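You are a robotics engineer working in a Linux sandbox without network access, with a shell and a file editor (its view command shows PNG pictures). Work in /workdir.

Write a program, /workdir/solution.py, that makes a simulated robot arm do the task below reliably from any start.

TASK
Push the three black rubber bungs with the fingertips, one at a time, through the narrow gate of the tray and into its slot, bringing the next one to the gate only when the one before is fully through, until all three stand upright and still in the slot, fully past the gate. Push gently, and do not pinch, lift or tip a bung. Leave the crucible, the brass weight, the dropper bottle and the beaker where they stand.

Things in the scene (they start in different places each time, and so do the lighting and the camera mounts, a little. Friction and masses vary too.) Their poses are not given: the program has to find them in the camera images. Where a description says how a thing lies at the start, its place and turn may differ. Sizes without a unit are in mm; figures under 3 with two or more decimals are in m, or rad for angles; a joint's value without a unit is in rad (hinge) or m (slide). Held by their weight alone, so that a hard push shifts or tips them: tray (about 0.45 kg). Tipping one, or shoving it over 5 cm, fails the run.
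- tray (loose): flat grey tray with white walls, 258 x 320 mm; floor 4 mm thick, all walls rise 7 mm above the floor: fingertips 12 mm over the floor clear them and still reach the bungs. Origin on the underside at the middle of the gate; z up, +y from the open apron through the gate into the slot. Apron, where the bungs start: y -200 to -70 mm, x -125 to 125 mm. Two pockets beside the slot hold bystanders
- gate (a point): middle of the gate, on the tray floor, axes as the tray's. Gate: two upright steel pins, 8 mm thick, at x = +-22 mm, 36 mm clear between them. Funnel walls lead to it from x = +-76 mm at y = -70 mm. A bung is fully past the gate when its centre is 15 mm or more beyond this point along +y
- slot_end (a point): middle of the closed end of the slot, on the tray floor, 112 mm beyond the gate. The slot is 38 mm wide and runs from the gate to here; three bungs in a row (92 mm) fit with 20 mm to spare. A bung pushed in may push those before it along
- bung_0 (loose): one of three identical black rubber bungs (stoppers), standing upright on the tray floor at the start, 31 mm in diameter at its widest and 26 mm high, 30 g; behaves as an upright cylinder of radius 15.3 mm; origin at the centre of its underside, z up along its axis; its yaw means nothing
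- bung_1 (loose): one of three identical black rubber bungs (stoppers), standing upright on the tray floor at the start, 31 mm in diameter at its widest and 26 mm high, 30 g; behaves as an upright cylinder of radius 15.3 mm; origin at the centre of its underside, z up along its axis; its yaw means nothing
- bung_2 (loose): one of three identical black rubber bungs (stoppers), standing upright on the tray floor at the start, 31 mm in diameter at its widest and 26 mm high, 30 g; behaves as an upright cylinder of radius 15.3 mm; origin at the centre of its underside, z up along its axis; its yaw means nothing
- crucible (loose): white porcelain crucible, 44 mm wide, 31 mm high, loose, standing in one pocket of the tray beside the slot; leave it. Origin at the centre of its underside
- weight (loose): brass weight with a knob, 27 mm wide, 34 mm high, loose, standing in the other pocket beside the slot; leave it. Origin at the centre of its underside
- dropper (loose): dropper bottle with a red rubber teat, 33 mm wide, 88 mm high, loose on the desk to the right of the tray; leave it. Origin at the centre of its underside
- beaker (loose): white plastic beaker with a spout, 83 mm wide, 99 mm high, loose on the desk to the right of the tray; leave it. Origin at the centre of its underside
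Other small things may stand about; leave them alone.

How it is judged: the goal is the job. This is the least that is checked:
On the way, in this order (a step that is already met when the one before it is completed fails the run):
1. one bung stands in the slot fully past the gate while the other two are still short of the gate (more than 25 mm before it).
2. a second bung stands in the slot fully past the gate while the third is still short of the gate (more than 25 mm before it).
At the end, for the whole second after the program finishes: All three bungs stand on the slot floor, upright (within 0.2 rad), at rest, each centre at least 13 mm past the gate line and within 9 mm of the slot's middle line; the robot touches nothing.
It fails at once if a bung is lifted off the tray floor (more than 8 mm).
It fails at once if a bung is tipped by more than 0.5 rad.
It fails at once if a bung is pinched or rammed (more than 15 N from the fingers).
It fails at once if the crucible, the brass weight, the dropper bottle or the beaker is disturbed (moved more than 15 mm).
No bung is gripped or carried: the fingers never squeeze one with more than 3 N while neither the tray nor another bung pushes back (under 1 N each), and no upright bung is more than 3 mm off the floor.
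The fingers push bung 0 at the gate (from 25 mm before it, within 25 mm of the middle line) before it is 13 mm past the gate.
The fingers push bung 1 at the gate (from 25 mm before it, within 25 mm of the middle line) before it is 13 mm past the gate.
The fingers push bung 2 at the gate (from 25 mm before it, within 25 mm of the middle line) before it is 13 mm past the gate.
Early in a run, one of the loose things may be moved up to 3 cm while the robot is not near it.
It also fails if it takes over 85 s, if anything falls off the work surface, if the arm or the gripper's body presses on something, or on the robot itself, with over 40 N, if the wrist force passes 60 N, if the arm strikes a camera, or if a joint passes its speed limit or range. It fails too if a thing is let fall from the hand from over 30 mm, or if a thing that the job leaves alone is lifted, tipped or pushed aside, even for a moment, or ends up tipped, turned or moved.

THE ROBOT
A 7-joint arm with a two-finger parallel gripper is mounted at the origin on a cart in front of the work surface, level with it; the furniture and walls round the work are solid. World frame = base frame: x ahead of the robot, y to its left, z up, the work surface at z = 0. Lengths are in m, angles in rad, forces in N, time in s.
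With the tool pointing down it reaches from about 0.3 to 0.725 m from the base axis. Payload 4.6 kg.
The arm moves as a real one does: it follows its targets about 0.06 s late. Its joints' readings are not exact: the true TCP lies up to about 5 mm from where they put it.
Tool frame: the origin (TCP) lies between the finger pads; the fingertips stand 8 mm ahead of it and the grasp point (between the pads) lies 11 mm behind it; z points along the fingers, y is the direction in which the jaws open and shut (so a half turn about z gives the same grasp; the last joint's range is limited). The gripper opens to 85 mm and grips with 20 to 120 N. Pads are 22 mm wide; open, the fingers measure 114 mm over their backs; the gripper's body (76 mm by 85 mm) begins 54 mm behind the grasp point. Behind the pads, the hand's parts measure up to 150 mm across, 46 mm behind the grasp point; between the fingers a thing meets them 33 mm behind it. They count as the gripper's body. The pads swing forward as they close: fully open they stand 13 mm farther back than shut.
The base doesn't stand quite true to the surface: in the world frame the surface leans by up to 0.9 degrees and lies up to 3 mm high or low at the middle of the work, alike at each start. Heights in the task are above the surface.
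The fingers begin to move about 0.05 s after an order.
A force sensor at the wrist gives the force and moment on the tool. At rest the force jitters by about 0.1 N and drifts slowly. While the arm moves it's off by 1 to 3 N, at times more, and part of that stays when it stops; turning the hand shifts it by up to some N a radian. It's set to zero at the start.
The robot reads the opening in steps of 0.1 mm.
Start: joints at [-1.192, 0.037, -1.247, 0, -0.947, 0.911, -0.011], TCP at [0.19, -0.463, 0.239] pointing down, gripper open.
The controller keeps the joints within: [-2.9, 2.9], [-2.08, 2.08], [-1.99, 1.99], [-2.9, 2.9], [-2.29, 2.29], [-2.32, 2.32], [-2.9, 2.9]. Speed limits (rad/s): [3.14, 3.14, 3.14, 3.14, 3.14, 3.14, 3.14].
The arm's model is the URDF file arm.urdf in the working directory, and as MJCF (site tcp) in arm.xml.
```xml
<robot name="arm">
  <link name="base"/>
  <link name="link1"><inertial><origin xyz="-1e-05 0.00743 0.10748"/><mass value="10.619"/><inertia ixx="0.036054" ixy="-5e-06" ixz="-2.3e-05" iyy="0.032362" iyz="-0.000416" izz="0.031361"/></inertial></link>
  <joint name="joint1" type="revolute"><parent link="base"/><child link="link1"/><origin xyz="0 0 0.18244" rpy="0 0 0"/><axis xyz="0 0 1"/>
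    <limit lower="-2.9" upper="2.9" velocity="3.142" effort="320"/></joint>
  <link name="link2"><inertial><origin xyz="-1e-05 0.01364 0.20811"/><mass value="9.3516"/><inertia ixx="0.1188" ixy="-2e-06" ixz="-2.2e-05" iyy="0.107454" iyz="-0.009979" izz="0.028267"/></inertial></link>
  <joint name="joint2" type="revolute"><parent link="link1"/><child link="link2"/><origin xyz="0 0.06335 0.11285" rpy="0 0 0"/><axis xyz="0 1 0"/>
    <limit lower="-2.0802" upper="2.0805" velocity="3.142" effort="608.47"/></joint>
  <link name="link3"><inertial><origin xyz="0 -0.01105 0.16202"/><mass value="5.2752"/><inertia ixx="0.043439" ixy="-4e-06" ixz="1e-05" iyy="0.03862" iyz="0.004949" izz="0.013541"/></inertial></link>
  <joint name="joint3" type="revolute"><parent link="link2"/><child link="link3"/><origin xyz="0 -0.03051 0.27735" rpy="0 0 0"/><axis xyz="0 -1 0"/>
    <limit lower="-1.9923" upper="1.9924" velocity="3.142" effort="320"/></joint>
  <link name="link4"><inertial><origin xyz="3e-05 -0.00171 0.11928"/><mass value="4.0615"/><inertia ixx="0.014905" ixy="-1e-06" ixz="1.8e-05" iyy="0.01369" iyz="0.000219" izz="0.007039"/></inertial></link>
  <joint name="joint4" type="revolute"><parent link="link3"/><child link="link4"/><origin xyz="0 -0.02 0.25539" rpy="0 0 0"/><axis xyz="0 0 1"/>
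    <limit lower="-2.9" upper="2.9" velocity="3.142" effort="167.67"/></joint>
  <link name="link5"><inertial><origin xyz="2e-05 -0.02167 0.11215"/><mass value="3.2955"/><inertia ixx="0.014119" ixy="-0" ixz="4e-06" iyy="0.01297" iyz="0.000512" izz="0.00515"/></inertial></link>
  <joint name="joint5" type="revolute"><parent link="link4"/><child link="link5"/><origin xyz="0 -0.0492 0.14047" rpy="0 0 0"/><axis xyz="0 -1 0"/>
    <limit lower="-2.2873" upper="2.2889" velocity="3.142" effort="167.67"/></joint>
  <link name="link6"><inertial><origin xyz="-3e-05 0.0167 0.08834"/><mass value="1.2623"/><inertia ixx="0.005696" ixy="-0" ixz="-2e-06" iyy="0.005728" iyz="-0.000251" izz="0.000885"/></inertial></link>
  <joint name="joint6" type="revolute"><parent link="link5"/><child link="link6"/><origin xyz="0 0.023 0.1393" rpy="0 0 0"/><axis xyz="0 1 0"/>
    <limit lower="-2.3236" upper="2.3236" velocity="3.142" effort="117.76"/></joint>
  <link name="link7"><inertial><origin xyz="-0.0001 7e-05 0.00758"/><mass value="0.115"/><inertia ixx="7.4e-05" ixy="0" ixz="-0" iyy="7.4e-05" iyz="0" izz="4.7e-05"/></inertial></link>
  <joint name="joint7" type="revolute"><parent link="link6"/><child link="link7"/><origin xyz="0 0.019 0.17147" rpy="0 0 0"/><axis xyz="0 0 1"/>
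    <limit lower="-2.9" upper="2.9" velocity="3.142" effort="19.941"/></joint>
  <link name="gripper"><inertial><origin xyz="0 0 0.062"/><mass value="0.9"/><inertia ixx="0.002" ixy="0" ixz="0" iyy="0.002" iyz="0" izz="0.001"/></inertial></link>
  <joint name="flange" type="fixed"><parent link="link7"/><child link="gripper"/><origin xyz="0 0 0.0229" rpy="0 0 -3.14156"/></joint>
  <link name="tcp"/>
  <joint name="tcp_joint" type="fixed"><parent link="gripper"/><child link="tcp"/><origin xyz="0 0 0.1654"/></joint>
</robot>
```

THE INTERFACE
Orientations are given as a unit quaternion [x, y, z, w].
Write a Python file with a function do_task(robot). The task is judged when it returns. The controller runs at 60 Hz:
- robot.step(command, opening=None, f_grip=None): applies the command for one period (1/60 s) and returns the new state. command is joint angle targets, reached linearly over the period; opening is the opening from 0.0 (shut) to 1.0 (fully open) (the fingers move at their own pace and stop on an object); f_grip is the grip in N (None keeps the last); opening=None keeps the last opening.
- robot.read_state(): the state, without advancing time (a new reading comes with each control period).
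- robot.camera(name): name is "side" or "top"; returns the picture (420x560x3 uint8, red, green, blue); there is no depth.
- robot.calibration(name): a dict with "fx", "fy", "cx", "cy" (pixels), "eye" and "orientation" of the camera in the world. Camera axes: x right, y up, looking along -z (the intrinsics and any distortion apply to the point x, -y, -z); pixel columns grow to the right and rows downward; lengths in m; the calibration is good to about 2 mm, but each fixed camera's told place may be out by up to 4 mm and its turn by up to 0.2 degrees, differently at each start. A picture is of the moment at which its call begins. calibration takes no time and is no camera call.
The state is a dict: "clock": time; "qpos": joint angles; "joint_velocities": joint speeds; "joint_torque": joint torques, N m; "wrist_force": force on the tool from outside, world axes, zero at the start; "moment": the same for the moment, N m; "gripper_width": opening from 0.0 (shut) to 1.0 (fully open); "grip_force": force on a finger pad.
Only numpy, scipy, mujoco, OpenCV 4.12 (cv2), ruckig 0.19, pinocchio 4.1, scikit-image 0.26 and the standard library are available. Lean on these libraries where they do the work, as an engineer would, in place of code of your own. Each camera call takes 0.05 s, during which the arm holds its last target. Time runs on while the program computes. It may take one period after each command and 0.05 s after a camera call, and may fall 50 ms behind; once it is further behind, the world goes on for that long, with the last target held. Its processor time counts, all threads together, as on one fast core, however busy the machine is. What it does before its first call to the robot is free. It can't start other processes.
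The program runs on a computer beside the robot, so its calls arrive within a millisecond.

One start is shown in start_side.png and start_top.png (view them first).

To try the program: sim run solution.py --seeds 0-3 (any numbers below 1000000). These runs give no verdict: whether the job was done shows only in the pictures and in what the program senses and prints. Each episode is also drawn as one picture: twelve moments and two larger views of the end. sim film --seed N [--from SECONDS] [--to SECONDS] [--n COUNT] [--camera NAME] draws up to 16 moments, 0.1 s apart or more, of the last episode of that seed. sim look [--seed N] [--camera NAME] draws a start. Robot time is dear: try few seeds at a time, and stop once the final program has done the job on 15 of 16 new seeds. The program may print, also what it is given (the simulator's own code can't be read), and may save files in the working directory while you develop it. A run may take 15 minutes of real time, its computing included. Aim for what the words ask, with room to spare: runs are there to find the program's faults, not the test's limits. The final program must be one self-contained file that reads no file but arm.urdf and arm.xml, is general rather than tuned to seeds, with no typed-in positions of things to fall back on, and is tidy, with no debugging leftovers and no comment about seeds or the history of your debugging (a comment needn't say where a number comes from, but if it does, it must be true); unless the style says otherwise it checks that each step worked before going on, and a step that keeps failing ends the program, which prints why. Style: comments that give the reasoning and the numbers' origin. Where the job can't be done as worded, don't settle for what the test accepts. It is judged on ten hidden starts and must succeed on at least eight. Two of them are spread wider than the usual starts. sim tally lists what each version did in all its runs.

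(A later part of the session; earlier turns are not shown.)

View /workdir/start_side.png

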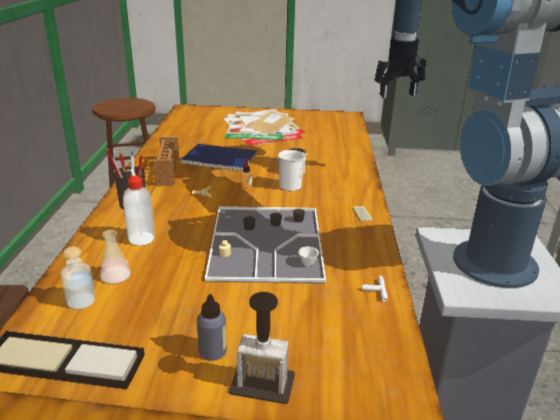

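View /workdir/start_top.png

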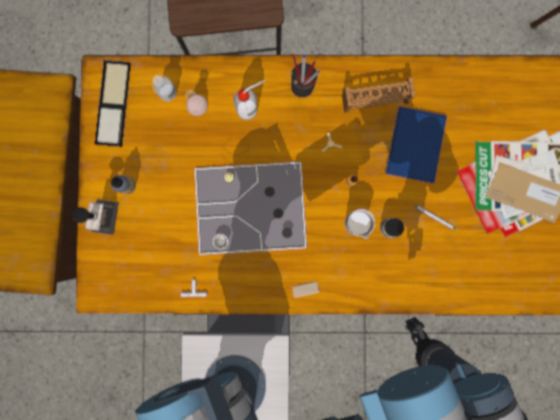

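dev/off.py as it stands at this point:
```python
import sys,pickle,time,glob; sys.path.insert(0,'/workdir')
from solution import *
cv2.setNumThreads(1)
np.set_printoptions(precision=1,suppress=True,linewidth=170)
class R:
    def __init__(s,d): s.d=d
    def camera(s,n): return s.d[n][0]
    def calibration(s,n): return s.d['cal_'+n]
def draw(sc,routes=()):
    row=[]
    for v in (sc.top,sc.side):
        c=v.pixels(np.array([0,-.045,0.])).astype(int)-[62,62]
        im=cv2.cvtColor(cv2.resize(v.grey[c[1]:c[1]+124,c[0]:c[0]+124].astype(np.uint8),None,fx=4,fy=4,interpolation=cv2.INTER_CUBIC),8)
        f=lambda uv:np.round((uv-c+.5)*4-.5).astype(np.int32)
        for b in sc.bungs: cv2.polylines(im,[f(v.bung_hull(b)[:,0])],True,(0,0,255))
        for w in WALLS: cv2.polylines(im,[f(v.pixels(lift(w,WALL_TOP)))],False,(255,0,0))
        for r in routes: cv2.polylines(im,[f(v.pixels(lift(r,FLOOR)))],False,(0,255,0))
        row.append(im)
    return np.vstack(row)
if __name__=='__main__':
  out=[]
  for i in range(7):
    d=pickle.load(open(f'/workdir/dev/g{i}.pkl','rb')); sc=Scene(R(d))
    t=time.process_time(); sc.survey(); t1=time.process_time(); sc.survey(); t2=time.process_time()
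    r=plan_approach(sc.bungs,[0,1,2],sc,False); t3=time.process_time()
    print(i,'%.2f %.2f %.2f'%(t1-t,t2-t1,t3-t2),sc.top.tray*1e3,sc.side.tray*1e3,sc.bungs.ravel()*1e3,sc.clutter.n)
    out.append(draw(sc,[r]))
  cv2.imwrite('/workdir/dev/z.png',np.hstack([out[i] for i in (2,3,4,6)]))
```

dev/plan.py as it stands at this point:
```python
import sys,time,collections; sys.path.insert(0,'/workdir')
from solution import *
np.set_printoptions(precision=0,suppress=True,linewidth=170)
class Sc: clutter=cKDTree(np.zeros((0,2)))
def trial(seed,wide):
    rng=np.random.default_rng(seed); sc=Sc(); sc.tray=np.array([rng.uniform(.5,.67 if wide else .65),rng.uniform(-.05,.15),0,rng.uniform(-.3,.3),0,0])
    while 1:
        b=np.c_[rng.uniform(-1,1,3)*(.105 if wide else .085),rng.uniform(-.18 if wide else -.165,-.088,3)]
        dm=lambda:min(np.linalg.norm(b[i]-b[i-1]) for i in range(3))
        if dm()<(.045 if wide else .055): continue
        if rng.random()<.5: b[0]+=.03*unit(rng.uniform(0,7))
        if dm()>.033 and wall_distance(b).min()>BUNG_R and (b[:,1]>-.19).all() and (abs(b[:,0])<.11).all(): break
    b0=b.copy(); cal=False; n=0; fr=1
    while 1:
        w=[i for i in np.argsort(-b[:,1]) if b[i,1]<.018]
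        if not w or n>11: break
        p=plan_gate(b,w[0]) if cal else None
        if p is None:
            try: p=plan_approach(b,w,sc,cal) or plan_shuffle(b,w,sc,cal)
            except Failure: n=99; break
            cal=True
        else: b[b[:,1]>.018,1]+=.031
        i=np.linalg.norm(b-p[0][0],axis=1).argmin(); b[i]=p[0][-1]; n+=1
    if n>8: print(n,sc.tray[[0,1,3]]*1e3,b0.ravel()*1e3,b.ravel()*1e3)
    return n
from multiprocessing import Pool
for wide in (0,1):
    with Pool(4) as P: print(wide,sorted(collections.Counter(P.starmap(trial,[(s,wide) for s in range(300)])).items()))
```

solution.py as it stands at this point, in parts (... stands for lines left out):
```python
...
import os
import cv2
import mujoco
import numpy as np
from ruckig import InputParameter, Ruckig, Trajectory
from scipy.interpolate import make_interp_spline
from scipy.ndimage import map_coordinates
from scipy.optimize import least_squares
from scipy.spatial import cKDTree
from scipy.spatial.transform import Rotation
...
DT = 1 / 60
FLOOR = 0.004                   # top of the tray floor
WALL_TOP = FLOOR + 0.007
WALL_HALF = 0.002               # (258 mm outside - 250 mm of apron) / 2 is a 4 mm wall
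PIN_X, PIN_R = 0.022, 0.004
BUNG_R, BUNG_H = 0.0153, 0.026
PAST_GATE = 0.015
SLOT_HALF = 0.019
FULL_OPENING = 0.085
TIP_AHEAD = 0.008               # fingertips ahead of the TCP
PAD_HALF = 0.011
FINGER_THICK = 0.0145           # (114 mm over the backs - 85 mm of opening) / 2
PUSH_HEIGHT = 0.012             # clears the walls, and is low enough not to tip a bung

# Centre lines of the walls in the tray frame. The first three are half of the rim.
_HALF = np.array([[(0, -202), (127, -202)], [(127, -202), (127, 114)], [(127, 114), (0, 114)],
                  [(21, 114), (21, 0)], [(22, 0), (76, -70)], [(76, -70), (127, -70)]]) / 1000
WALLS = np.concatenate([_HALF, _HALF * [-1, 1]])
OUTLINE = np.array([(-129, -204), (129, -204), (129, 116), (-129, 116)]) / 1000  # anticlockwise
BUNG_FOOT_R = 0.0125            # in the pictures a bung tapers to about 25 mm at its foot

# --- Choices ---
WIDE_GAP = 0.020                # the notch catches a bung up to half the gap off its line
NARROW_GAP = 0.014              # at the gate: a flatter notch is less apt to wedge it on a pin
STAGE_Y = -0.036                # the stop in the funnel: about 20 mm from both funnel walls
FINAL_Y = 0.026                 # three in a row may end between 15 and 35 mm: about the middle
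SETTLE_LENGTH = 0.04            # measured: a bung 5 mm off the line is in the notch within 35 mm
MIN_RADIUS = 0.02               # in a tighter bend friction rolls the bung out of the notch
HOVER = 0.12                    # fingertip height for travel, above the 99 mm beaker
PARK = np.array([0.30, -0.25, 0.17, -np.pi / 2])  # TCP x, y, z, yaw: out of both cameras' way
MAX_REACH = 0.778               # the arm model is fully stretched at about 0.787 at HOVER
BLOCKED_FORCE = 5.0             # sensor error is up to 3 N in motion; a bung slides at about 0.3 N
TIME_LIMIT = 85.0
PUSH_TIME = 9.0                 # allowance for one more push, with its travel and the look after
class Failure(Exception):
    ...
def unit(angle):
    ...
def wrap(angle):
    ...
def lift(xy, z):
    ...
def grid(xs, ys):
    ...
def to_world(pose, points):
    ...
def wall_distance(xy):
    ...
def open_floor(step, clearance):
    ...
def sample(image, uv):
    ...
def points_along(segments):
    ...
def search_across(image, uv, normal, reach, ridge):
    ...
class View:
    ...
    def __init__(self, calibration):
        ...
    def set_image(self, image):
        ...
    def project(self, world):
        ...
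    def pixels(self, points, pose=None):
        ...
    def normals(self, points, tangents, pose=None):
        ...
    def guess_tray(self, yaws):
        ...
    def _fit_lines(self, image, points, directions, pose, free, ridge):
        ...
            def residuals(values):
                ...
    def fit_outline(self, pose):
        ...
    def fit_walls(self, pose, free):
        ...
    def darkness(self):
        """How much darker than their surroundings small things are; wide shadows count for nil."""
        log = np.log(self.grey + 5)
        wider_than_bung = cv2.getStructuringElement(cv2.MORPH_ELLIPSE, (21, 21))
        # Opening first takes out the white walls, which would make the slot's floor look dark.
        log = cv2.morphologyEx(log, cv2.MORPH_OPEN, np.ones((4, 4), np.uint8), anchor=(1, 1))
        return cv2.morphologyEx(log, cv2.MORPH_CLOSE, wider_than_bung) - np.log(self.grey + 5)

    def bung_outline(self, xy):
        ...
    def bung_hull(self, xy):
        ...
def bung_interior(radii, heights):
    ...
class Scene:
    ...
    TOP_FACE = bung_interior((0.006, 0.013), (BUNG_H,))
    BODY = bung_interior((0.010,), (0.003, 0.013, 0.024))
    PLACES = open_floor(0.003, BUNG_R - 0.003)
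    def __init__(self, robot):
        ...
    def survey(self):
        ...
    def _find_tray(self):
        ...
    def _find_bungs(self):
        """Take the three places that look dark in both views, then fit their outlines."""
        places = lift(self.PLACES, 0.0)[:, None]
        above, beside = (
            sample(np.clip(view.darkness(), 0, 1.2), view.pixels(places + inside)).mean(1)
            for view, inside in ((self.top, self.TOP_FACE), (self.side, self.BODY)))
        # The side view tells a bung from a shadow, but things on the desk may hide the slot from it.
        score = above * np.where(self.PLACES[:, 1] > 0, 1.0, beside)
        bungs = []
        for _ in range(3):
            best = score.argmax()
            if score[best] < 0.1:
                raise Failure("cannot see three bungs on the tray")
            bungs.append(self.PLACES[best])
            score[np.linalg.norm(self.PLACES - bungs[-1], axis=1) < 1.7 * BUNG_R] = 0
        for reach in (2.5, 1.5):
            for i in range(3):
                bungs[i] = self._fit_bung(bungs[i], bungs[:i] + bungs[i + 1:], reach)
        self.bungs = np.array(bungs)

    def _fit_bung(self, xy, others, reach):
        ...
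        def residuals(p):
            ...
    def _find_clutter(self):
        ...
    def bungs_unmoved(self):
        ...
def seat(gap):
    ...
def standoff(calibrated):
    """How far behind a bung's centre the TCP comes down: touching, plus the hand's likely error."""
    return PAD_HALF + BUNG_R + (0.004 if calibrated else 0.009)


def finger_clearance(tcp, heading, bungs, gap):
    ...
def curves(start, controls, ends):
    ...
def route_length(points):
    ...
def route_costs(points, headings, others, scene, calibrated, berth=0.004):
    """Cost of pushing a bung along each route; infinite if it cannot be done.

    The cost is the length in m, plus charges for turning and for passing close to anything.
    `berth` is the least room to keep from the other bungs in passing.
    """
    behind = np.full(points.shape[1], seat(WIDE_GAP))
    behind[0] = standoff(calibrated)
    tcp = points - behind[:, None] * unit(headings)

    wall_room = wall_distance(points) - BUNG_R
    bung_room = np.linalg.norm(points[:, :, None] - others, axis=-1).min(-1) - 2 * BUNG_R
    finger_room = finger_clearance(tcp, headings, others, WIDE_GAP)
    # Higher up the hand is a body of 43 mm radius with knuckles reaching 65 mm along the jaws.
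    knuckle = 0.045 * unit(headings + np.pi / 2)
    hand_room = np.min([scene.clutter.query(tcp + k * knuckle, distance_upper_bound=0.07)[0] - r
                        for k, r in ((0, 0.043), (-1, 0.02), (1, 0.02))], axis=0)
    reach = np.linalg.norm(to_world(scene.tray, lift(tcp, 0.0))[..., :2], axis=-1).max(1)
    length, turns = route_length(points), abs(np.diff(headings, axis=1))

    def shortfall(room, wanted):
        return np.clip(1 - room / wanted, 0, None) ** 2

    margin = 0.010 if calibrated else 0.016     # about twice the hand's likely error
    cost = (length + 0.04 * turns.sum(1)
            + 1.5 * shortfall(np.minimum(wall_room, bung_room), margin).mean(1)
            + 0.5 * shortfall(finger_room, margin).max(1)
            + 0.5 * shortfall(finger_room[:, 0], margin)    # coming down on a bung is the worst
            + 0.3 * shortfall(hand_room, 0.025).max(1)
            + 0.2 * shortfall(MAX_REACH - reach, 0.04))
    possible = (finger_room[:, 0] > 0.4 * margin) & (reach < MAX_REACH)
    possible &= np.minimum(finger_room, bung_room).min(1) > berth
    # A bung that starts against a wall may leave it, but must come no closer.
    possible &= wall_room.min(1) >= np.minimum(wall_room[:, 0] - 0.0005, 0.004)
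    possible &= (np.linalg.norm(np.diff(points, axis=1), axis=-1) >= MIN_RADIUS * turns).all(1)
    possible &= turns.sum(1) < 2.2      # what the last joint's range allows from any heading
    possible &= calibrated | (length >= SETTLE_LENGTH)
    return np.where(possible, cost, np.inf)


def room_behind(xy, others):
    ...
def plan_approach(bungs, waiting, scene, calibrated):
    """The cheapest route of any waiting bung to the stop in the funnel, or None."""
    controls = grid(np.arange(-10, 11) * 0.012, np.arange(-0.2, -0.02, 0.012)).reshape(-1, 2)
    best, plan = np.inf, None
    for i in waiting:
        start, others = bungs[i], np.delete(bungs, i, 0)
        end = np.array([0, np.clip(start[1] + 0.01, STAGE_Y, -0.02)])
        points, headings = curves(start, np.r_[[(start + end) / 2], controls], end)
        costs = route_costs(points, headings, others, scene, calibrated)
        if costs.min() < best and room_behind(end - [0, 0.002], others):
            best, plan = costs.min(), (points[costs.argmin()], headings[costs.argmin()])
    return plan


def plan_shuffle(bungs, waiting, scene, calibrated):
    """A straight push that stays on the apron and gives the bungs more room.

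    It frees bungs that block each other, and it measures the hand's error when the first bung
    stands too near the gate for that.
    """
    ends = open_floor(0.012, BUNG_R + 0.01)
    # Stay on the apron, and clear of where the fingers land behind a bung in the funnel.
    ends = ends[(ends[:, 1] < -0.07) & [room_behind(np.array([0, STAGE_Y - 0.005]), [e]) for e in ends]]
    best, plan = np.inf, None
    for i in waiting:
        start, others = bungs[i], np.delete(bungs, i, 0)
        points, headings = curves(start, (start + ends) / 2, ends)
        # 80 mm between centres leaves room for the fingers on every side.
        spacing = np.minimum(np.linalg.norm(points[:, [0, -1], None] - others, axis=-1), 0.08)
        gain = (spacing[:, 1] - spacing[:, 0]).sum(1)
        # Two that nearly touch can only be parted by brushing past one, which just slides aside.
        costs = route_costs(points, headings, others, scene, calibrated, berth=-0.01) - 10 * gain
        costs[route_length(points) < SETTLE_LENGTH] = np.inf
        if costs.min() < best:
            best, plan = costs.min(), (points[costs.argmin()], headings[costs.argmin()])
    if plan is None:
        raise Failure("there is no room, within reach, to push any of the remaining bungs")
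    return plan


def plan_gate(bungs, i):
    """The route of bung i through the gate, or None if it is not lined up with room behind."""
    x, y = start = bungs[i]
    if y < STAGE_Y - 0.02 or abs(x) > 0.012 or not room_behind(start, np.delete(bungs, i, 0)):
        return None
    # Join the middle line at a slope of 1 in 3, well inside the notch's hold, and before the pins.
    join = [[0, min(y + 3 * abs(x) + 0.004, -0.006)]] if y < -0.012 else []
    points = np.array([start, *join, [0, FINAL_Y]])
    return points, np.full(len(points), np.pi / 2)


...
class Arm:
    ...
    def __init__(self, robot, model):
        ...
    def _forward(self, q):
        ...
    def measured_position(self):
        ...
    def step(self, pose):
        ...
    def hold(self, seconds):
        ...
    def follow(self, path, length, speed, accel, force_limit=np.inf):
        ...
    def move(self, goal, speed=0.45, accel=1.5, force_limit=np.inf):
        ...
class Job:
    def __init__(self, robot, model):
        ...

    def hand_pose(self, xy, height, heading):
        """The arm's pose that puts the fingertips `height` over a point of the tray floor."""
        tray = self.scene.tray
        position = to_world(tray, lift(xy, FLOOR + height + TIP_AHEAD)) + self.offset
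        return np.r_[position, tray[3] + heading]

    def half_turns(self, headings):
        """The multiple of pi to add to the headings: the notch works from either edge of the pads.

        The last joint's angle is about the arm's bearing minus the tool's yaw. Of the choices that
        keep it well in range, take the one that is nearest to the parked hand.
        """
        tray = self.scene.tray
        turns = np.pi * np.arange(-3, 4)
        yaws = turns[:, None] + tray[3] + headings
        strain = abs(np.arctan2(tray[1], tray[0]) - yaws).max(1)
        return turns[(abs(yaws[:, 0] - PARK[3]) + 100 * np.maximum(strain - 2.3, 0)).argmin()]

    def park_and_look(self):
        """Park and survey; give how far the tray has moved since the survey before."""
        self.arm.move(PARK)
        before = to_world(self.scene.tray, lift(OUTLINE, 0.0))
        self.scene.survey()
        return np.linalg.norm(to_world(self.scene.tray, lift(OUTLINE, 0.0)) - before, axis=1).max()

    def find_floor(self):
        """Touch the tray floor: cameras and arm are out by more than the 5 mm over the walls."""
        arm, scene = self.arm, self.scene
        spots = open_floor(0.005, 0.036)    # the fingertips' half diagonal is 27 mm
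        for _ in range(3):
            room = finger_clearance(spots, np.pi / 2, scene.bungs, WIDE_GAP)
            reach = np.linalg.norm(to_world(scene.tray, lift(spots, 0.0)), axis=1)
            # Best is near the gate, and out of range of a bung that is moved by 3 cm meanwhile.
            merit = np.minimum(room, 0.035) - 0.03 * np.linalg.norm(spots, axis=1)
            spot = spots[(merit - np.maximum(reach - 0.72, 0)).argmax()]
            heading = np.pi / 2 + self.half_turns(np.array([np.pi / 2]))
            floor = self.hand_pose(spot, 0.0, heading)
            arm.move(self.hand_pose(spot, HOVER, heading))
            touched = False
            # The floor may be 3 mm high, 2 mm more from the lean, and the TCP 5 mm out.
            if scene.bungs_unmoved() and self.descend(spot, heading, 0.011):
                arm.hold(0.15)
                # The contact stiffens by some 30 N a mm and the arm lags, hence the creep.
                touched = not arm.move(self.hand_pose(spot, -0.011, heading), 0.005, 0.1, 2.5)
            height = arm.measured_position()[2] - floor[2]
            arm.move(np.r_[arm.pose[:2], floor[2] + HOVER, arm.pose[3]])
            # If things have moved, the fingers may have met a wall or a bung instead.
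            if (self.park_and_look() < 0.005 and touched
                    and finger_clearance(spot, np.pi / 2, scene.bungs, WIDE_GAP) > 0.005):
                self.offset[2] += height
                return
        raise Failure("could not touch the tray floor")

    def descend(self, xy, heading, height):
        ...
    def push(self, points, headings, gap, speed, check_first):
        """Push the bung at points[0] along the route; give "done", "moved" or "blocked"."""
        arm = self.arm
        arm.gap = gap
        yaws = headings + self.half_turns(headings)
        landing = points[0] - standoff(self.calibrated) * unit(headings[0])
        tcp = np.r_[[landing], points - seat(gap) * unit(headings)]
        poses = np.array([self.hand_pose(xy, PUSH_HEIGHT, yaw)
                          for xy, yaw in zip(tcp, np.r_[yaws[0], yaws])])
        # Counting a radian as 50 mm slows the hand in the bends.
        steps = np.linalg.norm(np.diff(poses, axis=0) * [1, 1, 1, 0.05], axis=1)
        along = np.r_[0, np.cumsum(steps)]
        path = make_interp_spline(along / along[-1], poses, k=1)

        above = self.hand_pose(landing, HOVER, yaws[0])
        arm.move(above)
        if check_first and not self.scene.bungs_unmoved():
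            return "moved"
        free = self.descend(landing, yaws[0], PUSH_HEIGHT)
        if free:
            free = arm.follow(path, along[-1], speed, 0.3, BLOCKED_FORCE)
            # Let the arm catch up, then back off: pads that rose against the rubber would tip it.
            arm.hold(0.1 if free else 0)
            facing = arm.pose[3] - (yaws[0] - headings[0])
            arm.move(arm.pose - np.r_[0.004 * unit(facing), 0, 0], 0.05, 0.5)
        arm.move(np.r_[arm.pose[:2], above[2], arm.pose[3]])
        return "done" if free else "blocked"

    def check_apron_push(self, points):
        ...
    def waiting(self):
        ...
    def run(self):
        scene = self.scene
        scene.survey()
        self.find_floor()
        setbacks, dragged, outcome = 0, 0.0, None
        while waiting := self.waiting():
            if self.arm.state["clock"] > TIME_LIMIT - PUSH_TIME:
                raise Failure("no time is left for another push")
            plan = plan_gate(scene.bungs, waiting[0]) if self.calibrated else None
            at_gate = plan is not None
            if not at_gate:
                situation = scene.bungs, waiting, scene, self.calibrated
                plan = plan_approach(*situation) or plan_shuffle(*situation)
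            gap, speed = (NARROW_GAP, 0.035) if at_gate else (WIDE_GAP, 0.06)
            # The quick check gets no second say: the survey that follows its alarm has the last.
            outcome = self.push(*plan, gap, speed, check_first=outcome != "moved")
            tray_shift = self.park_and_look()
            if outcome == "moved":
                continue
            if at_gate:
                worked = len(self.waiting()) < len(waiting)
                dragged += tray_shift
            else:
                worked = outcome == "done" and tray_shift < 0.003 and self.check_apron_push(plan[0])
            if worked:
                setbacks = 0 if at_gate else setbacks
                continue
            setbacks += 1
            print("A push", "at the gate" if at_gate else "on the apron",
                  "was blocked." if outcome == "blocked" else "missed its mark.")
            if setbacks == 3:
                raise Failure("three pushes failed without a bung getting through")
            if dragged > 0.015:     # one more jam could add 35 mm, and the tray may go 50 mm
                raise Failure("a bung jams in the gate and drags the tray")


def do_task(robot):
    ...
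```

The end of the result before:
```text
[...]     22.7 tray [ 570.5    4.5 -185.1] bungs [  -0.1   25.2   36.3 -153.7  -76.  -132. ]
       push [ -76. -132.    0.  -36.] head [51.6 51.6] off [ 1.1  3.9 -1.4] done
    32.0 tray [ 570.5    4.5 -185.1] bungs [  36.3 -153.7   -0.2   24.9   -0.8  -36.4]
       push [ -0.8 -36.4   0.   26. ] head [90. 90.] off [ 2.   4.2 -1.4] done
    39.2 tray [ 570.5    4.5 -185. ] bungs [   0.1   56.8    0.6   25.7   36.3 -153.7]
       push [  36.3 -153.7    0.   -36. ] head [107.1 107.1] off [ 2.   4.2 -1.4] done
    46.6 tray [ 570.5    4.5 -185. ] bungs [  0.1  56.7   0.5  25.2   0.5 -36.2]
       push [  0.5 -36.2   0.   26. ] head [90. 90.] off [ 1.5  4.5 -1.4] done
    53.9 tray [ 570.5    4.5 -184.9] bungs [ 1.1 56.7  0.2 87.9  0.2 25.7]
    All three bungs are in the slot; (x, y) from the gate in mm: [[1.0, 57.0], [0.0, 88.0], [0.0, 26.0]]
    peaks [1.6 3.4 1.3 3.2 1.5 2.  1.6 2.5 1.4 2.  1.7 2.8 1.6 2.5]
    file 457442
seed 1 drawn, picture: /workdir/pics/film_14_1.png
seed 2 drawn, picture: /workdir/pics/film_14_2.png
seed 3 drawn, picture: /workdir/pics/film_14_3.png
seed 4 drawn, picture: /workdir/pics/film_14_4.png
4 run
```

```bash
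cd /workdir; cat > dev/marg.py <<'E'
import sys,pickle,glob; sys.path.insert(0,'/workdir'); sys.path.insert(0,'/workdir/dev')
from off import *
np.set_printoptions(precision=2)
class RR:
    def __init__(s,cal): s.cal=cal
    def camera(s,n): return s.im[n]
    def calibration(s,n): return s.cal[n]
out=[]
for f in (sys.argv[1:] or sorted(glob.glob('/workdir/dev/r_*.pkl'))):
    L,ims,cal=pickle.load(open(f,'rb')); r=RR(cal); sc=Scene(r); print(f)
    for k,(t,n,im) in enumerate(ims):
        if n!='top': continue
        r.im={'top':im,'side':ims[k+1][2]}; sc.survey()
        places=lift(sc.PLACES,0.)[:,None]
        A,B=(sample(np.clip(v.darkness(),0,1.2),v.pixels(places+i)).mean(1) for v,i in((sc.top,sc.TOP_FACE),(sc.side,sc.BODY)))
        S=A*np.where(sc.PLACES[:,1]>0,1,B)
        D=np.linalg.norm(sc.PLACES[:,None]-sc.bungs,axis=-1)
        far=D.min(1)>.026; ap=sc.PLACES[:,1]<=0
        print('  %.0f'%t,np.round(sc.bungs[:,1]*1e3),np.array([S[D[:,i]<.005].max() for i in range(3)]),'false apron %.2f slot %.2f'%(S[far&ap].max(),S[far&~ap].max(initial=0)))
    out.append(draw(sc))
cv2.imwrite('/workdir/dev/z.png',np.hstack(out[:4]))
E
OMP_NUM_THREADS=1 python dev/marg.py
```

View /workdir/dev/z.png

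```text
/workdir/dev/r_440002.pkl
  0 [-158. -144. -143.] [0.7  0.68 0.68] false apron 0.15 slot 0.06
  8 [-158. -144. -143.] [0.71 0.68 0.68] false apron 0.15 slot 0.06
  16 [-158.  -42. -144.] [0.7  0.7  0.69] false apron 0.15 slot 0.06
  24 [  26. -158. -144.] [0.72 0.71 0.69] false apron 0.15 slot 0.11
  32 [ -36.   26. -159.] [0.72 0.72 0.71] false apron 0.18 slot 0.11
  39 [  53. -159.   24.] [0.72 0.7  0.72] false apron 0.15 slot 0.18
  49 [ 25.  57. -37.] [0.72 0.72 0.7 ] false apron 0.18 slot 0.10
  57 [52. 89. 24.] [0.74 0.72 0.72] false apron 0.09 slot 0.00
/workdir/dev/r_453379.pkl
  0 [ -88. -156. -139.] [0.66 0.66 0.65] false apron 0.06 slot 0.08
  8 [ -88. -156. -139.] [0.66 0.66 0.65] false apron 0.05 slot 0.07
  18 [ -39. -156. -139.] [0.68 0.66 0.65] false apron 0.06 slot 0.08
  26 [  24. -156. -139.] [0.71 0.66 0.65] false apron 0.08 slot 0.11
  33 [  24.  -38. -139.] [0.71 0.68 0.65] false apron 0.11 slot 0.13
  41 [  26.   57. -139.] [0.7  0.69 0.66] false apron 0.05 slot 0.10
  49 [ 25.  57. -36.] [0.7  0.69 0.68] false apron 0.09 slot 0.10
  56 [88. 26. 57.] [0.71 0.69 0.69] false apron 0.05 slot 0.00
/workdir/dev/r_455513.pkl
  0 [-127. -153. -149.] [0.83 0.83 0.82] false apron 0.03 slot 0.04
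  8 [-149. -153. -127.] [0.83 0.82 0.82] false apron 0.03 slot 0.03
  15 [-153. -149.  -43.] [0.83 0.83 0.81] false apron 0.03 slot 0.03
  23 [-149. -153.   25.] [0.83 0.83 0.75] false apron 0.03 slot 0.06
  30 [-149.  -36.   25.] [0.83 0.82 0.74] false apron 0.05 slot 0.05
  38 [-149.   56.   26.] [0.83 0.77 0.77] false apron 0.03 slot 0.08
  46 [-36.  56.  25.] [0.82 0.78 0.77] false apron 0.05 slot 0.08
  53 [86. 56. 26.] [0.78 0.78 0.77] false apron 0.03 slot 0.00
/workdir/dev/r_455647.pkl
  0 [-153. -117.  -47.] [0.72 0.7  0.68] false apron 0.04 slot 0.08
  8 [-153. -117.  -47.] [0.72 0.71 0.68] false apron 0.04 slot 0.08
  16 [-126. -117.  -47.] [0.7  0.7  0.68] false apron 0.04 slot 0.08
  24 [-126. -117.   25.] [0.7  0.7  0.66] false apron 0.04 slot 0.10
  31 [-117.  -36.   25.] [0.7  0.68 0.66] false apron 0.05 slot 0.10
  39 [-117.   26.   56.] [0.7  0.65 0.65] false apron 0.03 slot 0.10
  46 [-36.  56.  26.] [0.69 0.65 0.65] false apron 0.05 slot 0.10
  53 [87. 57. 26.] [0.68 0.67 0.66] false apron 0.02 slot 0.00
/workdir/dev/r_457442.pkl
  0 [ -99. -154. -132.] [0.64 0.64 0.63] false apron 0.03 slot 0.02
  8 [-154.  -99. -132.] [0.64 0.64 0.64] false apron 0.03 slot 0.02
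  15 [-154.  -40. -132.] [0.65 0.64 0.63] false apron 0.03 slot 0.02
  23 [  25. -154. -132.] [0.65 0.65 0.63] false apron 0.02 slot 0.04
  32 [-154.   25.  -36.] [0.65 0.65 0.64] false apron 0.04 slot 0.04
  39 [  57.   26. -154.] [0.67 0.66 0.65] false apron 0.02 slot 0.03
  47 [ 57.  25. -36.] [0.67 0.66 0.65] false apron 0.04 slot 0.05
  54 [57. 88. 26.] [0.68 0.68 0.67] false apron 0.02 slot 0.00
```

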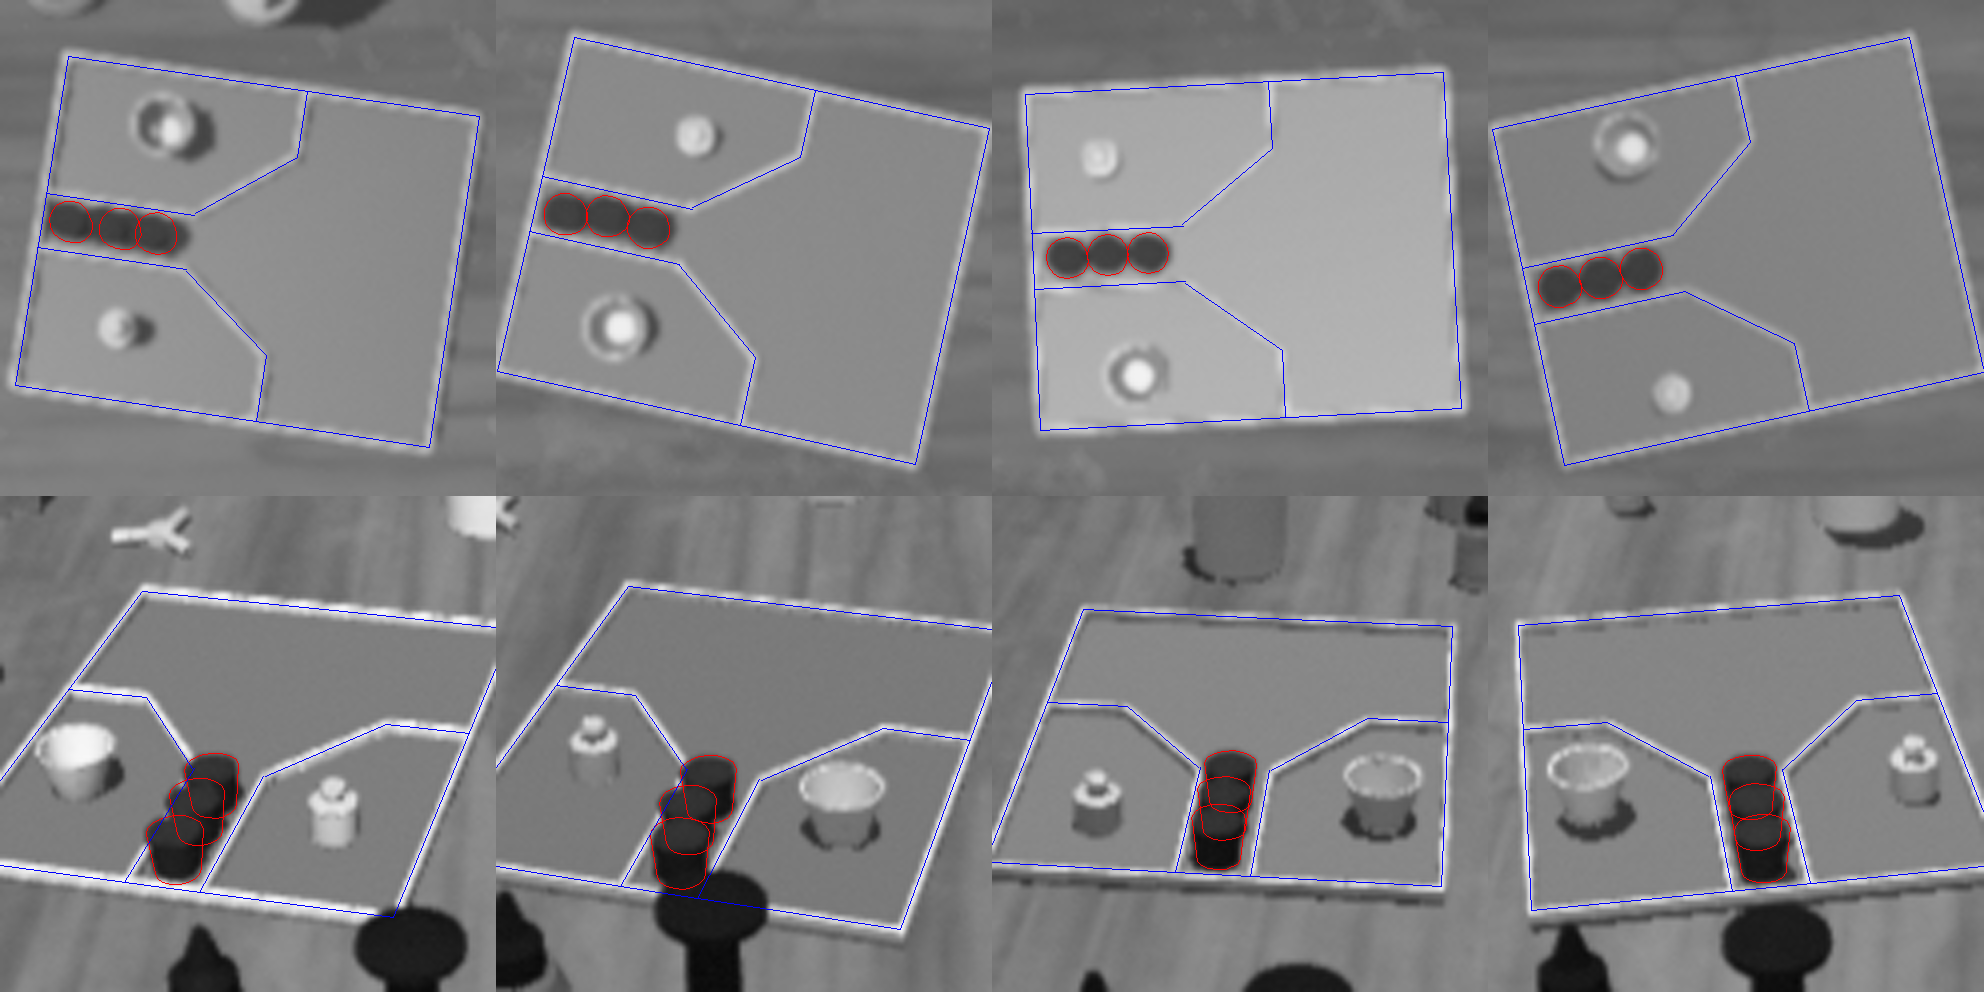

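```bash
cd /workdir; python - <<'E'
s=open('solution.py').read()
def rep(a,b):
    global s
    assert s.count(a)==1,a
    s=s.replace(a,b)
a=s.index("        bungs = []\n"); b=s.index("        for reach in (2.5, 1.5):")
s=s[:a]+'''        patches, left = [], score.copy()
        for _ in range(3):
            distance = np.linalg.norm(self.PLACES - self.PLACES[left.argmax()], axis=1)
            patches.append(np.flatnonzero(distance < BUNG_R))
            left[distance < 1.7 * BUNG_R] = 0
        # A row of touching bungs is one dark bar, in which a single pick can fall between two:
        # take the best three places together that do not overlap (to within the 3 mm grid).
        triples = np.stack(np.meshgrid(*patches), -1).reshape(-1, 3)
        xy = self.PLACES[triples]
        apart = np.linalg.norm(xy - np.roll(xy, 1, 1), axis=-1).min(1) > 2 * BUNG_R - 0.003
        best = triples[(score[triples].sum(1) * apart).argmax()]
        if score[best].min() < 0.2:     # measured: about 0.7 for a bung, under 0.2 for shadows
            raise Failure("cannot see three bungs on the tray")
        bungs = list(self.PLACES[best])
'''+s[b:]
rep("WIDE_GAP = 0.020 ","WIDE_GAP = 0.022 ")
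rep("SLOT_HALF = 0.019\n","")
rep("(0.004 if calibrated else 0.009)","(0.004 if calibrated else 0.012)")
rep('''    possible = (finger_room[:, 0] > 0.4 * margin) &''','''    if not calibrated:
        # The hand's error is largest along the world's y, which only one camera sees well. Along
        # the push it does no harm, but across it the notch could miss the bung.
        cost += 0.08 * np.cos(headings[:, 0] + scene.tray[3]) ** 2
    possible = (finger_room[:, 0] > 0.4 * margin) &''')
a=s.index("    def half_turns"); b=s.index("    def park_and_look")
s=s[:a]+'''    def half_turns(self, points, headings):
        """The multiple of pi to add to the headings: the notch works from either edge of the pads.

        The last joint's angle is about the arm's bearing minus the tool's yaw. Of the choices that
        keep it 0.25 inside its range, take the one that is nearest to the parked hand.
        """
        x, y, _ = to_world(self.scene.tray, lift(points, 0.0)).T
        turns = np.pi * np.arange(-3, 4)
        yaws = turns[:, None] + self.scene.tray[3] + headings
        excess = np.maximum(abs(np.arctan2(y, x) - yaws).max(1) - 2.65, 0)
        return turns[(abs(yaws[:, 0] - PARK[3]) + 100 * excess).argmin()]

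'''+s[b:]
rep("self.half_turns(np.array([np.pi / 2]))","self.half_turns([spot], np.pi / 2)")
rep("self.half_turns(headings)","self.half_turns(points, headings)")
rep('''                dragged += tray_shift
''','''                dragged += tray_shift
                # After a miss, measure the hand's error again if there is a bung to do it with.
                self.calibrated = worked or len(waiting) == 1
''')
rep('''    ends = ends[(ends[:, 1] < -0.07) & [room_behind(np.array([0, STAGE_Y - 0.005]), [e]) for e in ends]]
''','''    stop = np.array([0, STAGE_Y - 0.005])
    ends = np.array([end for end in ends if end[1] < -0.07 and room_behind(stop, [end])])
''')
rep('''        log = np.log(self.grey + 5)
        wider''','''        log = np.log(self.grey + 5)     # the 5 keeps noise in black from counting
        wider''')
rep('''        log = cv2.morphologyEx(log, cv2.MORPH_OPEN, np.ones((4, 4), np.uint8), anchor=(1, 1))
        return cv2.morphologyEx(log, cv2.MORPH_CLOSE, wider_than_bung) - np.log(self.grey + 5)
''','''        no_walls = cv2.morphologyEx(log, cv2.MORPH_OPEN, np.ones((5, 5), np.uint8))
        return cv2.morphologyEx(no_walls, cv2.MORPH_CLOSE, wider_than_bung) - log
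''')
open('solution.py','w').write(s)
E
OMP_NUM_THREADS=1 python dev/marg.py | awk 'NR%3==0'; OMP_NUM_THREADS=1 OPENBLAS_NUM_THREADS=1 python dev/plan.py; awk 'length>100' solution.py
```

```text
  8 [-158. -144. -143.] [0.69 0.68 0.67] false apron 0.13 slot 0.01
  32 [ -36.   26. -159.] [0.72 0.7  0.69] false apron 0.18 slot 0.08
  57 [57. 89. 26.] [0.73 0.7  0.72] false apron 0.09 slot 0.00
  8 [ -88. -156. -139.] [0.66 0.65 0.65] false apron 0.05 slot 0.02
  33 [ -38.   24. -139.] [0.68 0.66 0.65] false apron 0.09 slot 0.08
  56 [58. 26. 88.] [0.66 0.66 0.66] false apron 0.04 slot 0.00
  8 [-149. -153. -127.] [0.82 0.82 0.82] false apron 0.03 slot 0.00
  30 [-149.  -36.   25.] [0.82 0.82 0.74] false apron 0.05 slot 0.04
  53 [86. 56. 26.] [0.78 0.77 0.76] false apron 0.03 slot 0.00
  8 [-153. -117.  -47.] [0.71 0.7  0.68] false apron 0.04 slot 0.01
  31 [-117.  -36.   25.] [0.7  0.68 0.6 ] false apron 0.05 slot 0.04
  53 [57. 26. 87.] [0.63 0.63 0.62] false apron 0.01 slot 0.00
  8 [-154.  -99. -132.] [0.64 0.64 0.63] false apron 0.03 slot 0.00
  32 [-154.   25.  -36.] [0.65 0.64 0.63] false apron 0.03 slot 0.04
  54 [57. 88. 26.] [0.67 0.67 0.66] false apron 0.01 slot 0.00
12 [608.  87. -51.] [   1. -128.   -2.  -91.  -65. -156.] [   1. -128.   -2.  -91.  -84. -164.]
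0 [(6, 268), (7, 29), (8, 2), (12, 1)]
99 [654. -36. 104.] [ -54.  -88.   19. -161.  102. -141.] [   0.   26.    0.   57.  102. -141.]
99 [657. 116. 254.] [  39. -175. -102. -131.   88. -141.] [   0.   26.    0.   57.   88. -141.]
99 [654. -20. 259.] [  78. -105.   68. -163.  -29. -160.] [  48. -140.   68. -163.    0.   26.]
99 [656. 138. 277.] [  95. -126.  -14. -151. -104.  -94.] [  95. -126.    0.   57.    0.   26.]
99 [637.  46. 167.] [  -5. -180.    7. -134.  103. -174.] [   0.   57.    0.   26.  103. -174.]
99 [632.  38. 215.] [  16.  -94.  -85. -108.  100. -168.] [   0.   57.    0.   26.  100. -168.]
99 [665. 106.  57.] [  20. -148.   51.  -89.  102. -167.] [   0.   26.    0.   57.  102. -167.]
9 [646.   5. -44.] [  -6.  -88.   37. -127.  -47. -108.] [ 0. 88.  0. 26.  0. 57.]
99 [668. 106.  80.] [  85. -117.  -95. -146.   88. -171.] [  85. -117.    0.   26.   88. -171.]
12 [563.  86.  11.] [   1.  -92.   41. -101.  -79. -142.] [   1.  -92.   41. -101.  -72. -140.]
1 [(6, 258), (7, 29), (8, 3), (9, 1), (12, 1), (99, 8)]
        # The side view tells a bung from a shadow, but things on the desk may hide the slot from it.
        """Quick side check with the arm overhead: its shadow only darkens, a moved bung lightens."""
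```

```bash
cd /workdir; python - <<'E'
s=open('solution.py').read()
def rep(a,b):
    global s
    assert s.count(a)==1,a
    s=s.replace(a,b)
rep('''        costs[route_length(points) < SETTLE_LENGTH] = np.inf
''','''        costs[route_length(points) < SETTLE_LENGTH] = np.inf
        if calibrated:      # nothing is left to measure, so a push that gains no room is idle
            costs[gain < 0.005] += 2
''')
rep('''    best, plan = np.inf, None
    for i in waiting:
        start, others = bungs[i], np.delete(bungs, i, 0)
        end =''','''    if bungs[waiting[0], 1] > NEAR_GATE_Y:      # one at a time: the others stay back
        waiting = waiting[:1]
    best, plan = np.inf, None
    for i in waiting:
        start, others = bungs[i], np.delete(bungs, i, 0)
        end =''')
rep("if y < STAGE_Y - 0.02 or","if y < NEAR_GATE_Y or")
rep("FINAL_Y = 0.026 ","NEAR_GATE_Y = STAGE_Y - 0.02    # a bung beyond this has its turn at the gate\nFINAL_Y = 0.026 ")
rep("# The side view tells a bung from a shadow, but things on the desk may hide the slot from it.","# The side view tells a bung from a shadow, but things on the desk may hide the slot.")
rep('"""Quick side check with the arm overhead: its shadow only darkens, a moved bung lightens."""','"""Quick side check under the arm: its shadow only darkens, a vacated place lightens."""')
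open('solution.py','w').write(s)
E
OMP_NUM_THREADS=1 OPENBLAS_NUM_THREADS=1 python dev/plan.py | grep '\[(' ; rm dev/r_*.pkl; sim run dev/wrap.py --seeds 5-8
```

```text
0 [(6, 268), (7, 29), (8, 3)]
1 [(6, 258), (7, 29), (8, 5), (99, 8)]
seed 5: ran (56.67 s, 0.87 s of it while the program computed)
  peaks (forces smoothed over 0.04 s; joint_speed as a share of its limit): {'wrist_N': 5.16, 'joint_speed': 0.53}
  printed:
    0.0 tray [642.   49.4 -94.4] bungs [  71.  -126.4  -71.3 -133.3  -17.5  -93.6]
    8.5 tray [642.   49.4 -94.2] bungs [  70.9 -126.4  -71.3 -133.3  -17.5  -93.6]
       push [-17.5 -93.6   0.  -36. ] head [104.2  53.1] off [ 0.   0.  -1.2] done
    16.0 tray [642.   49.4 -94.2] bungs [  70.9 -126.4  -71.3 -133.3   -0.7  -40. ]
       push [ -0.7 -40.    0.   26. ] head [90. 90.] off [ 1.1  3.9 -1.2] done
    23.8 tray [642.   49.4 -94.2] bungs [  70.9 -126.4  -71.3 -133.3    0.6   25.4]
       push [  70.9 -126.4    0.   -36. ] head [128.1 128.1] off [ 1.1  3.9 -1.2] done
    31.9 tray [642.   49.4 -94.2] bungs [ -71.3 -133.3    0.8  -36.2    0.4   24.9]
       push [  0.8 -36.2   0.   26. ] head [90. 90.] off [ 0.3  4.1 -1.2] done
    39.7 tray [642.   49.4 -94.2] bungs [ -71.3 -133.3   -0.    25.9    0.9   56.2]
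       push [ -71.3 -133.3    0.   -36. ] head [53.8 53.8] off [ 0.3  4.1 -1.2] done
    47.6 tray [642.   49.4 -94.2] bungs [ -0.7 -36.3  -0.2  25.3   1.   56.2]
       push [ -0.7 -36.3   0.   26. ] head [90. 90.] off [ 1.   4.4 -1.2] done
    55.2 tray [642.   49.4 -94.2] bungs [-0.1 56.6  0.6 26.   1.1 87. ]
    All three bungs are in the slot; (x, y) from the gate in mm: [[-0.0, 57.0], [1.0, 26.0], [1.0, 87.0]]
    peaks [1.7 2.8 1.6 2.6 1.8 1.9 1.2 2.8 1.2 1.5 1.8 2.1 1.6 2.2]
    file 431052
seed 6: ran (58.03 s, 1.0 s of it while the program computed)
  peaks (forces smoothed over 0.04 s; joint_speed as a share of its limit): {'wrist_N': 6.01, 'joint_speed': 0.53}
  printed:
    0.0 tray [636.2 141.8 -53.8] bungs [  44.7 -109.   -76.6 -142.6  -25.3 -103.1]
    8.8 tray [636.2 141.8 -54.3] bungs [  44.7 -109.   -76.6 -142.7  -25.3 -103.1]
       push [  44.7 -109.     0.   -36. ] head [117.2 122.7] off [ 0.   0.  -0.9] done
    16.7 tray [636.2 141.8 -54.3] bungs [   0.9  -41.5  -76.6 -142.7  -25.3 -103.2]
       push [  0.9 -41.5   0.   26. ] head [90. 90.] off [-0.6  5.5 -0.9] done
    24.9 tray [636.2 141.8 -54.3] bungs [ -76.6 -142.7  -25.3 -103.1    0.1   25.9]
       push [ -25.3 -103.1    0.   -36. ] head [87.9 53.1] off [-0.6  5.5 -0.9] done
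    32.4 tray [636.2 141.8 -54.3] bungs [  -0.4  -36.1  -76.7 -142.6    0.1   25.8]
       push [ -0.4 -36.1   0.   26. ] head [90. 90.] off [-0.1  5.6 -0.9] done
    40.4 tray [636.2 141.8 -54.3] bungs [ -76.6 -142.7    0.4   26.2    0.    57.2]
       push [ -76.6 -142.7    0.   -36. ] head [54.3 54.3] off [-0.1  5.6 -0.9] done
    48.6 tray [636.2 141.8 -54.3] bungs [ -0.2 -36.5   0.4  26.    0.1  57.2]
       push [ -0.2 -36.5   0.   26. ] head [90. 90.] off [ 0.1  6.1 -0.9] done
    56.6 tray [636.2 141.9 -54.2] bungs [ 0.3 57.8  0.5 26.8 -0.2 89.2]
    All three bungs are in the slot; (x, y) from the gate in mm: [[0.0, 58.0], [0.0, 27.0], [-0.0, 89.0]]
    peaks [1.6 4.3 1.3 2.1 1.8 1.8 1.3 2.3 1.5 1.9 1.5 1.7 1.7 2.4]
    file 439720
seed 7: ran (60.39 s, 1.11 s of it while the program computed)
  peaks (forces smoothed over 0.04 s; joint_speed as a share of its limit): {'wrist_N': 5.95, 'joint_speed': 0.53}
  printed:
    0.0 tray [ 620.6   28.3 -118. ] bungs [  51.7 -125.   -21.5 -151.9    5.   -63.5]
    7.8 tray [ 620.6   28.3 -118.4] bungs [  51.7 -125.   -21.5 -152.     5.   -63.5]
       push [ -21.5 -152.   -60.  -116. ] head [136.9 136.9] off [ 0.   0.  -1.1] done
    14.7 tray [ 620.6   28.3 -118.4] bungs [  51.7 -125.   -59.  -119.2    5.   -63.5]
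       push [  5.  -63.5   0.  -36. ] head [100.3 100.3] off [-0.6  3.3 -1.1] done
    21.1 tray [ 620.6   28.3 -118.4] bungs [  51.7 -125.   -59.  -119.2    0.3  -36.2]
       push [  0.3 -36.2   0.   26. ] head [90. 90.] off [-0.6  3.3 -1.1] done
    28.7 tray [ 620.6   28.3 -118.3] bungs [  51.7 -125.   -59.  -119.2    0.1   25.5]
       push [ -59.  -119.2    0.   -36. ] head [54.7 54.7] off [-0.6  3.3 -1.1] done
    36.2 tray [ 620.6   28.3 -118.3] bungs [  51.7 -125.    -0.   -36.6   -0.1   25.1]
       push [ -0.  -36.6   0.   26. ] head [90. 90.] off [-0.5  3.9 -1.1] done
    43.8 tray [ 620.6   28.3 -118.3] bungs [  51.7 -125.     0.2   56.9    0.2   26.4]
       push [  51.7 -125.     0.   -36. ] head [120.2 120.2] off [-0.5  3.9 -1.1] done
    51.4 tray [ 620.6   28.3 -118.3] bungs [  0.4 -35.8   0.2  56.9   0.   25.7]
       push [  0.4 -35.8   0.   26. ] head [90. 90.] off [-1.   3.7 -1.1] done
    58.9 tray [ 620.6   28.3 -118.2] bungs [ 0.6 87.6  0.4 56.6 -0.2 26. ]
    All three bungs are in the slot; (x, y) from the gate in mm: [[1.0, 88.0], [0.0, 57.0], [-0.0, 26.0]]
    peaks [1.6 3.3 1.5 1.9 1.7 1.7 1.6 1.3 1.2 1.9 1.7 1.7 1.2 2.6 1.5 1.8]
    file 457493
seed 8: ran (55.82 s, 1.0 s of it while the program computed)
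  peaks (forces smoothed over 0.04 s; joint_speed as a share of its limit): {'wrist_N': 6.4, 'joint_speed': 0.53}
  printed:
    0.0 tray [533.3  83.8 126. ] bungs [ -64.2 -114.4  -17.5 -154.4   71.2 -137. ]
    8.4 tray [533.3  83.9 126.7] bungs [ -64.3 -114.4   71.1 -137.1  -17.5 -154.4]
       push [ -64.3 -114.4    0.   -36. ] head [54.  49.4] off [ 0.   0.  -1.4] done
    16.0 tray [533.3  83.8 126.8] bungs [  -1.6  -41.5   71.1 -137.1  -17.5 -154.4]
       push [ -1.6 -41.5   0.   26. ] head [90. 90.] off [ 0.9  5.6 -1.4] done
    23.7 tray [533.3  83.9 126.7] bungs [   0.4   26.1   71.1 -137.1  -17.6 -154.5]
       push [ -17.6 -154.5    0.   -36. ] head [81.6 81.6] off [ 0.9  5.6 -1.4] done
    31.2 tray [533.3  83.8 126.7] bungs [   0.1  -36.     0.5   25.4   71.1 -137.1]
       push [  0.1 -36.    0.   26. ] head [90. 90.] off [ 0.8  5.6 -1.4] done
    38.7 tray [533.2  83.8 126.8] bungs [   0.8   56.6    0.3   26.4   71.2 -137.1]
       push [  71.2 -137.1    0.   -36. ] head [125.1 125.1] off [ 0.8  5.6 -1.4] done
    46.9 tray [533.3  83.8 126.7] bungs [  0.8  56.6   0.3  24.9   0.1 -35.9]
       push [  0.1 -35.9   0.   26. ] head [90. 90.] off [ 0.7  5.5 -1.4] done
    54.4 tray [533.2  83.8 126.8] bungs [ 0.7 56.4  0.4 26.3  0.9 87. ]
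    All three bungs are in the slot; (x, y) from the gate in mm: [[1.0, 56.0], [0.0, 26.0], [1.0, 87.0]]
    peaks [1.4 4.8 1.2 1.9 1.1 1.6 1.5 1.7 1.7 1.7 1.3 2.3 1.7 1.4]
    file 430030
seed 5 drawn, picture: /workdir/pics/film_18_5.png
seed 6 drawn, picture: /workdir/pics/film_18_6.png
seed 7 drawn, picture: /workdir/pics/film_18_7.png
seed 8 drawn, picture: /workdir/pics/film_18_8.png
4 run
```

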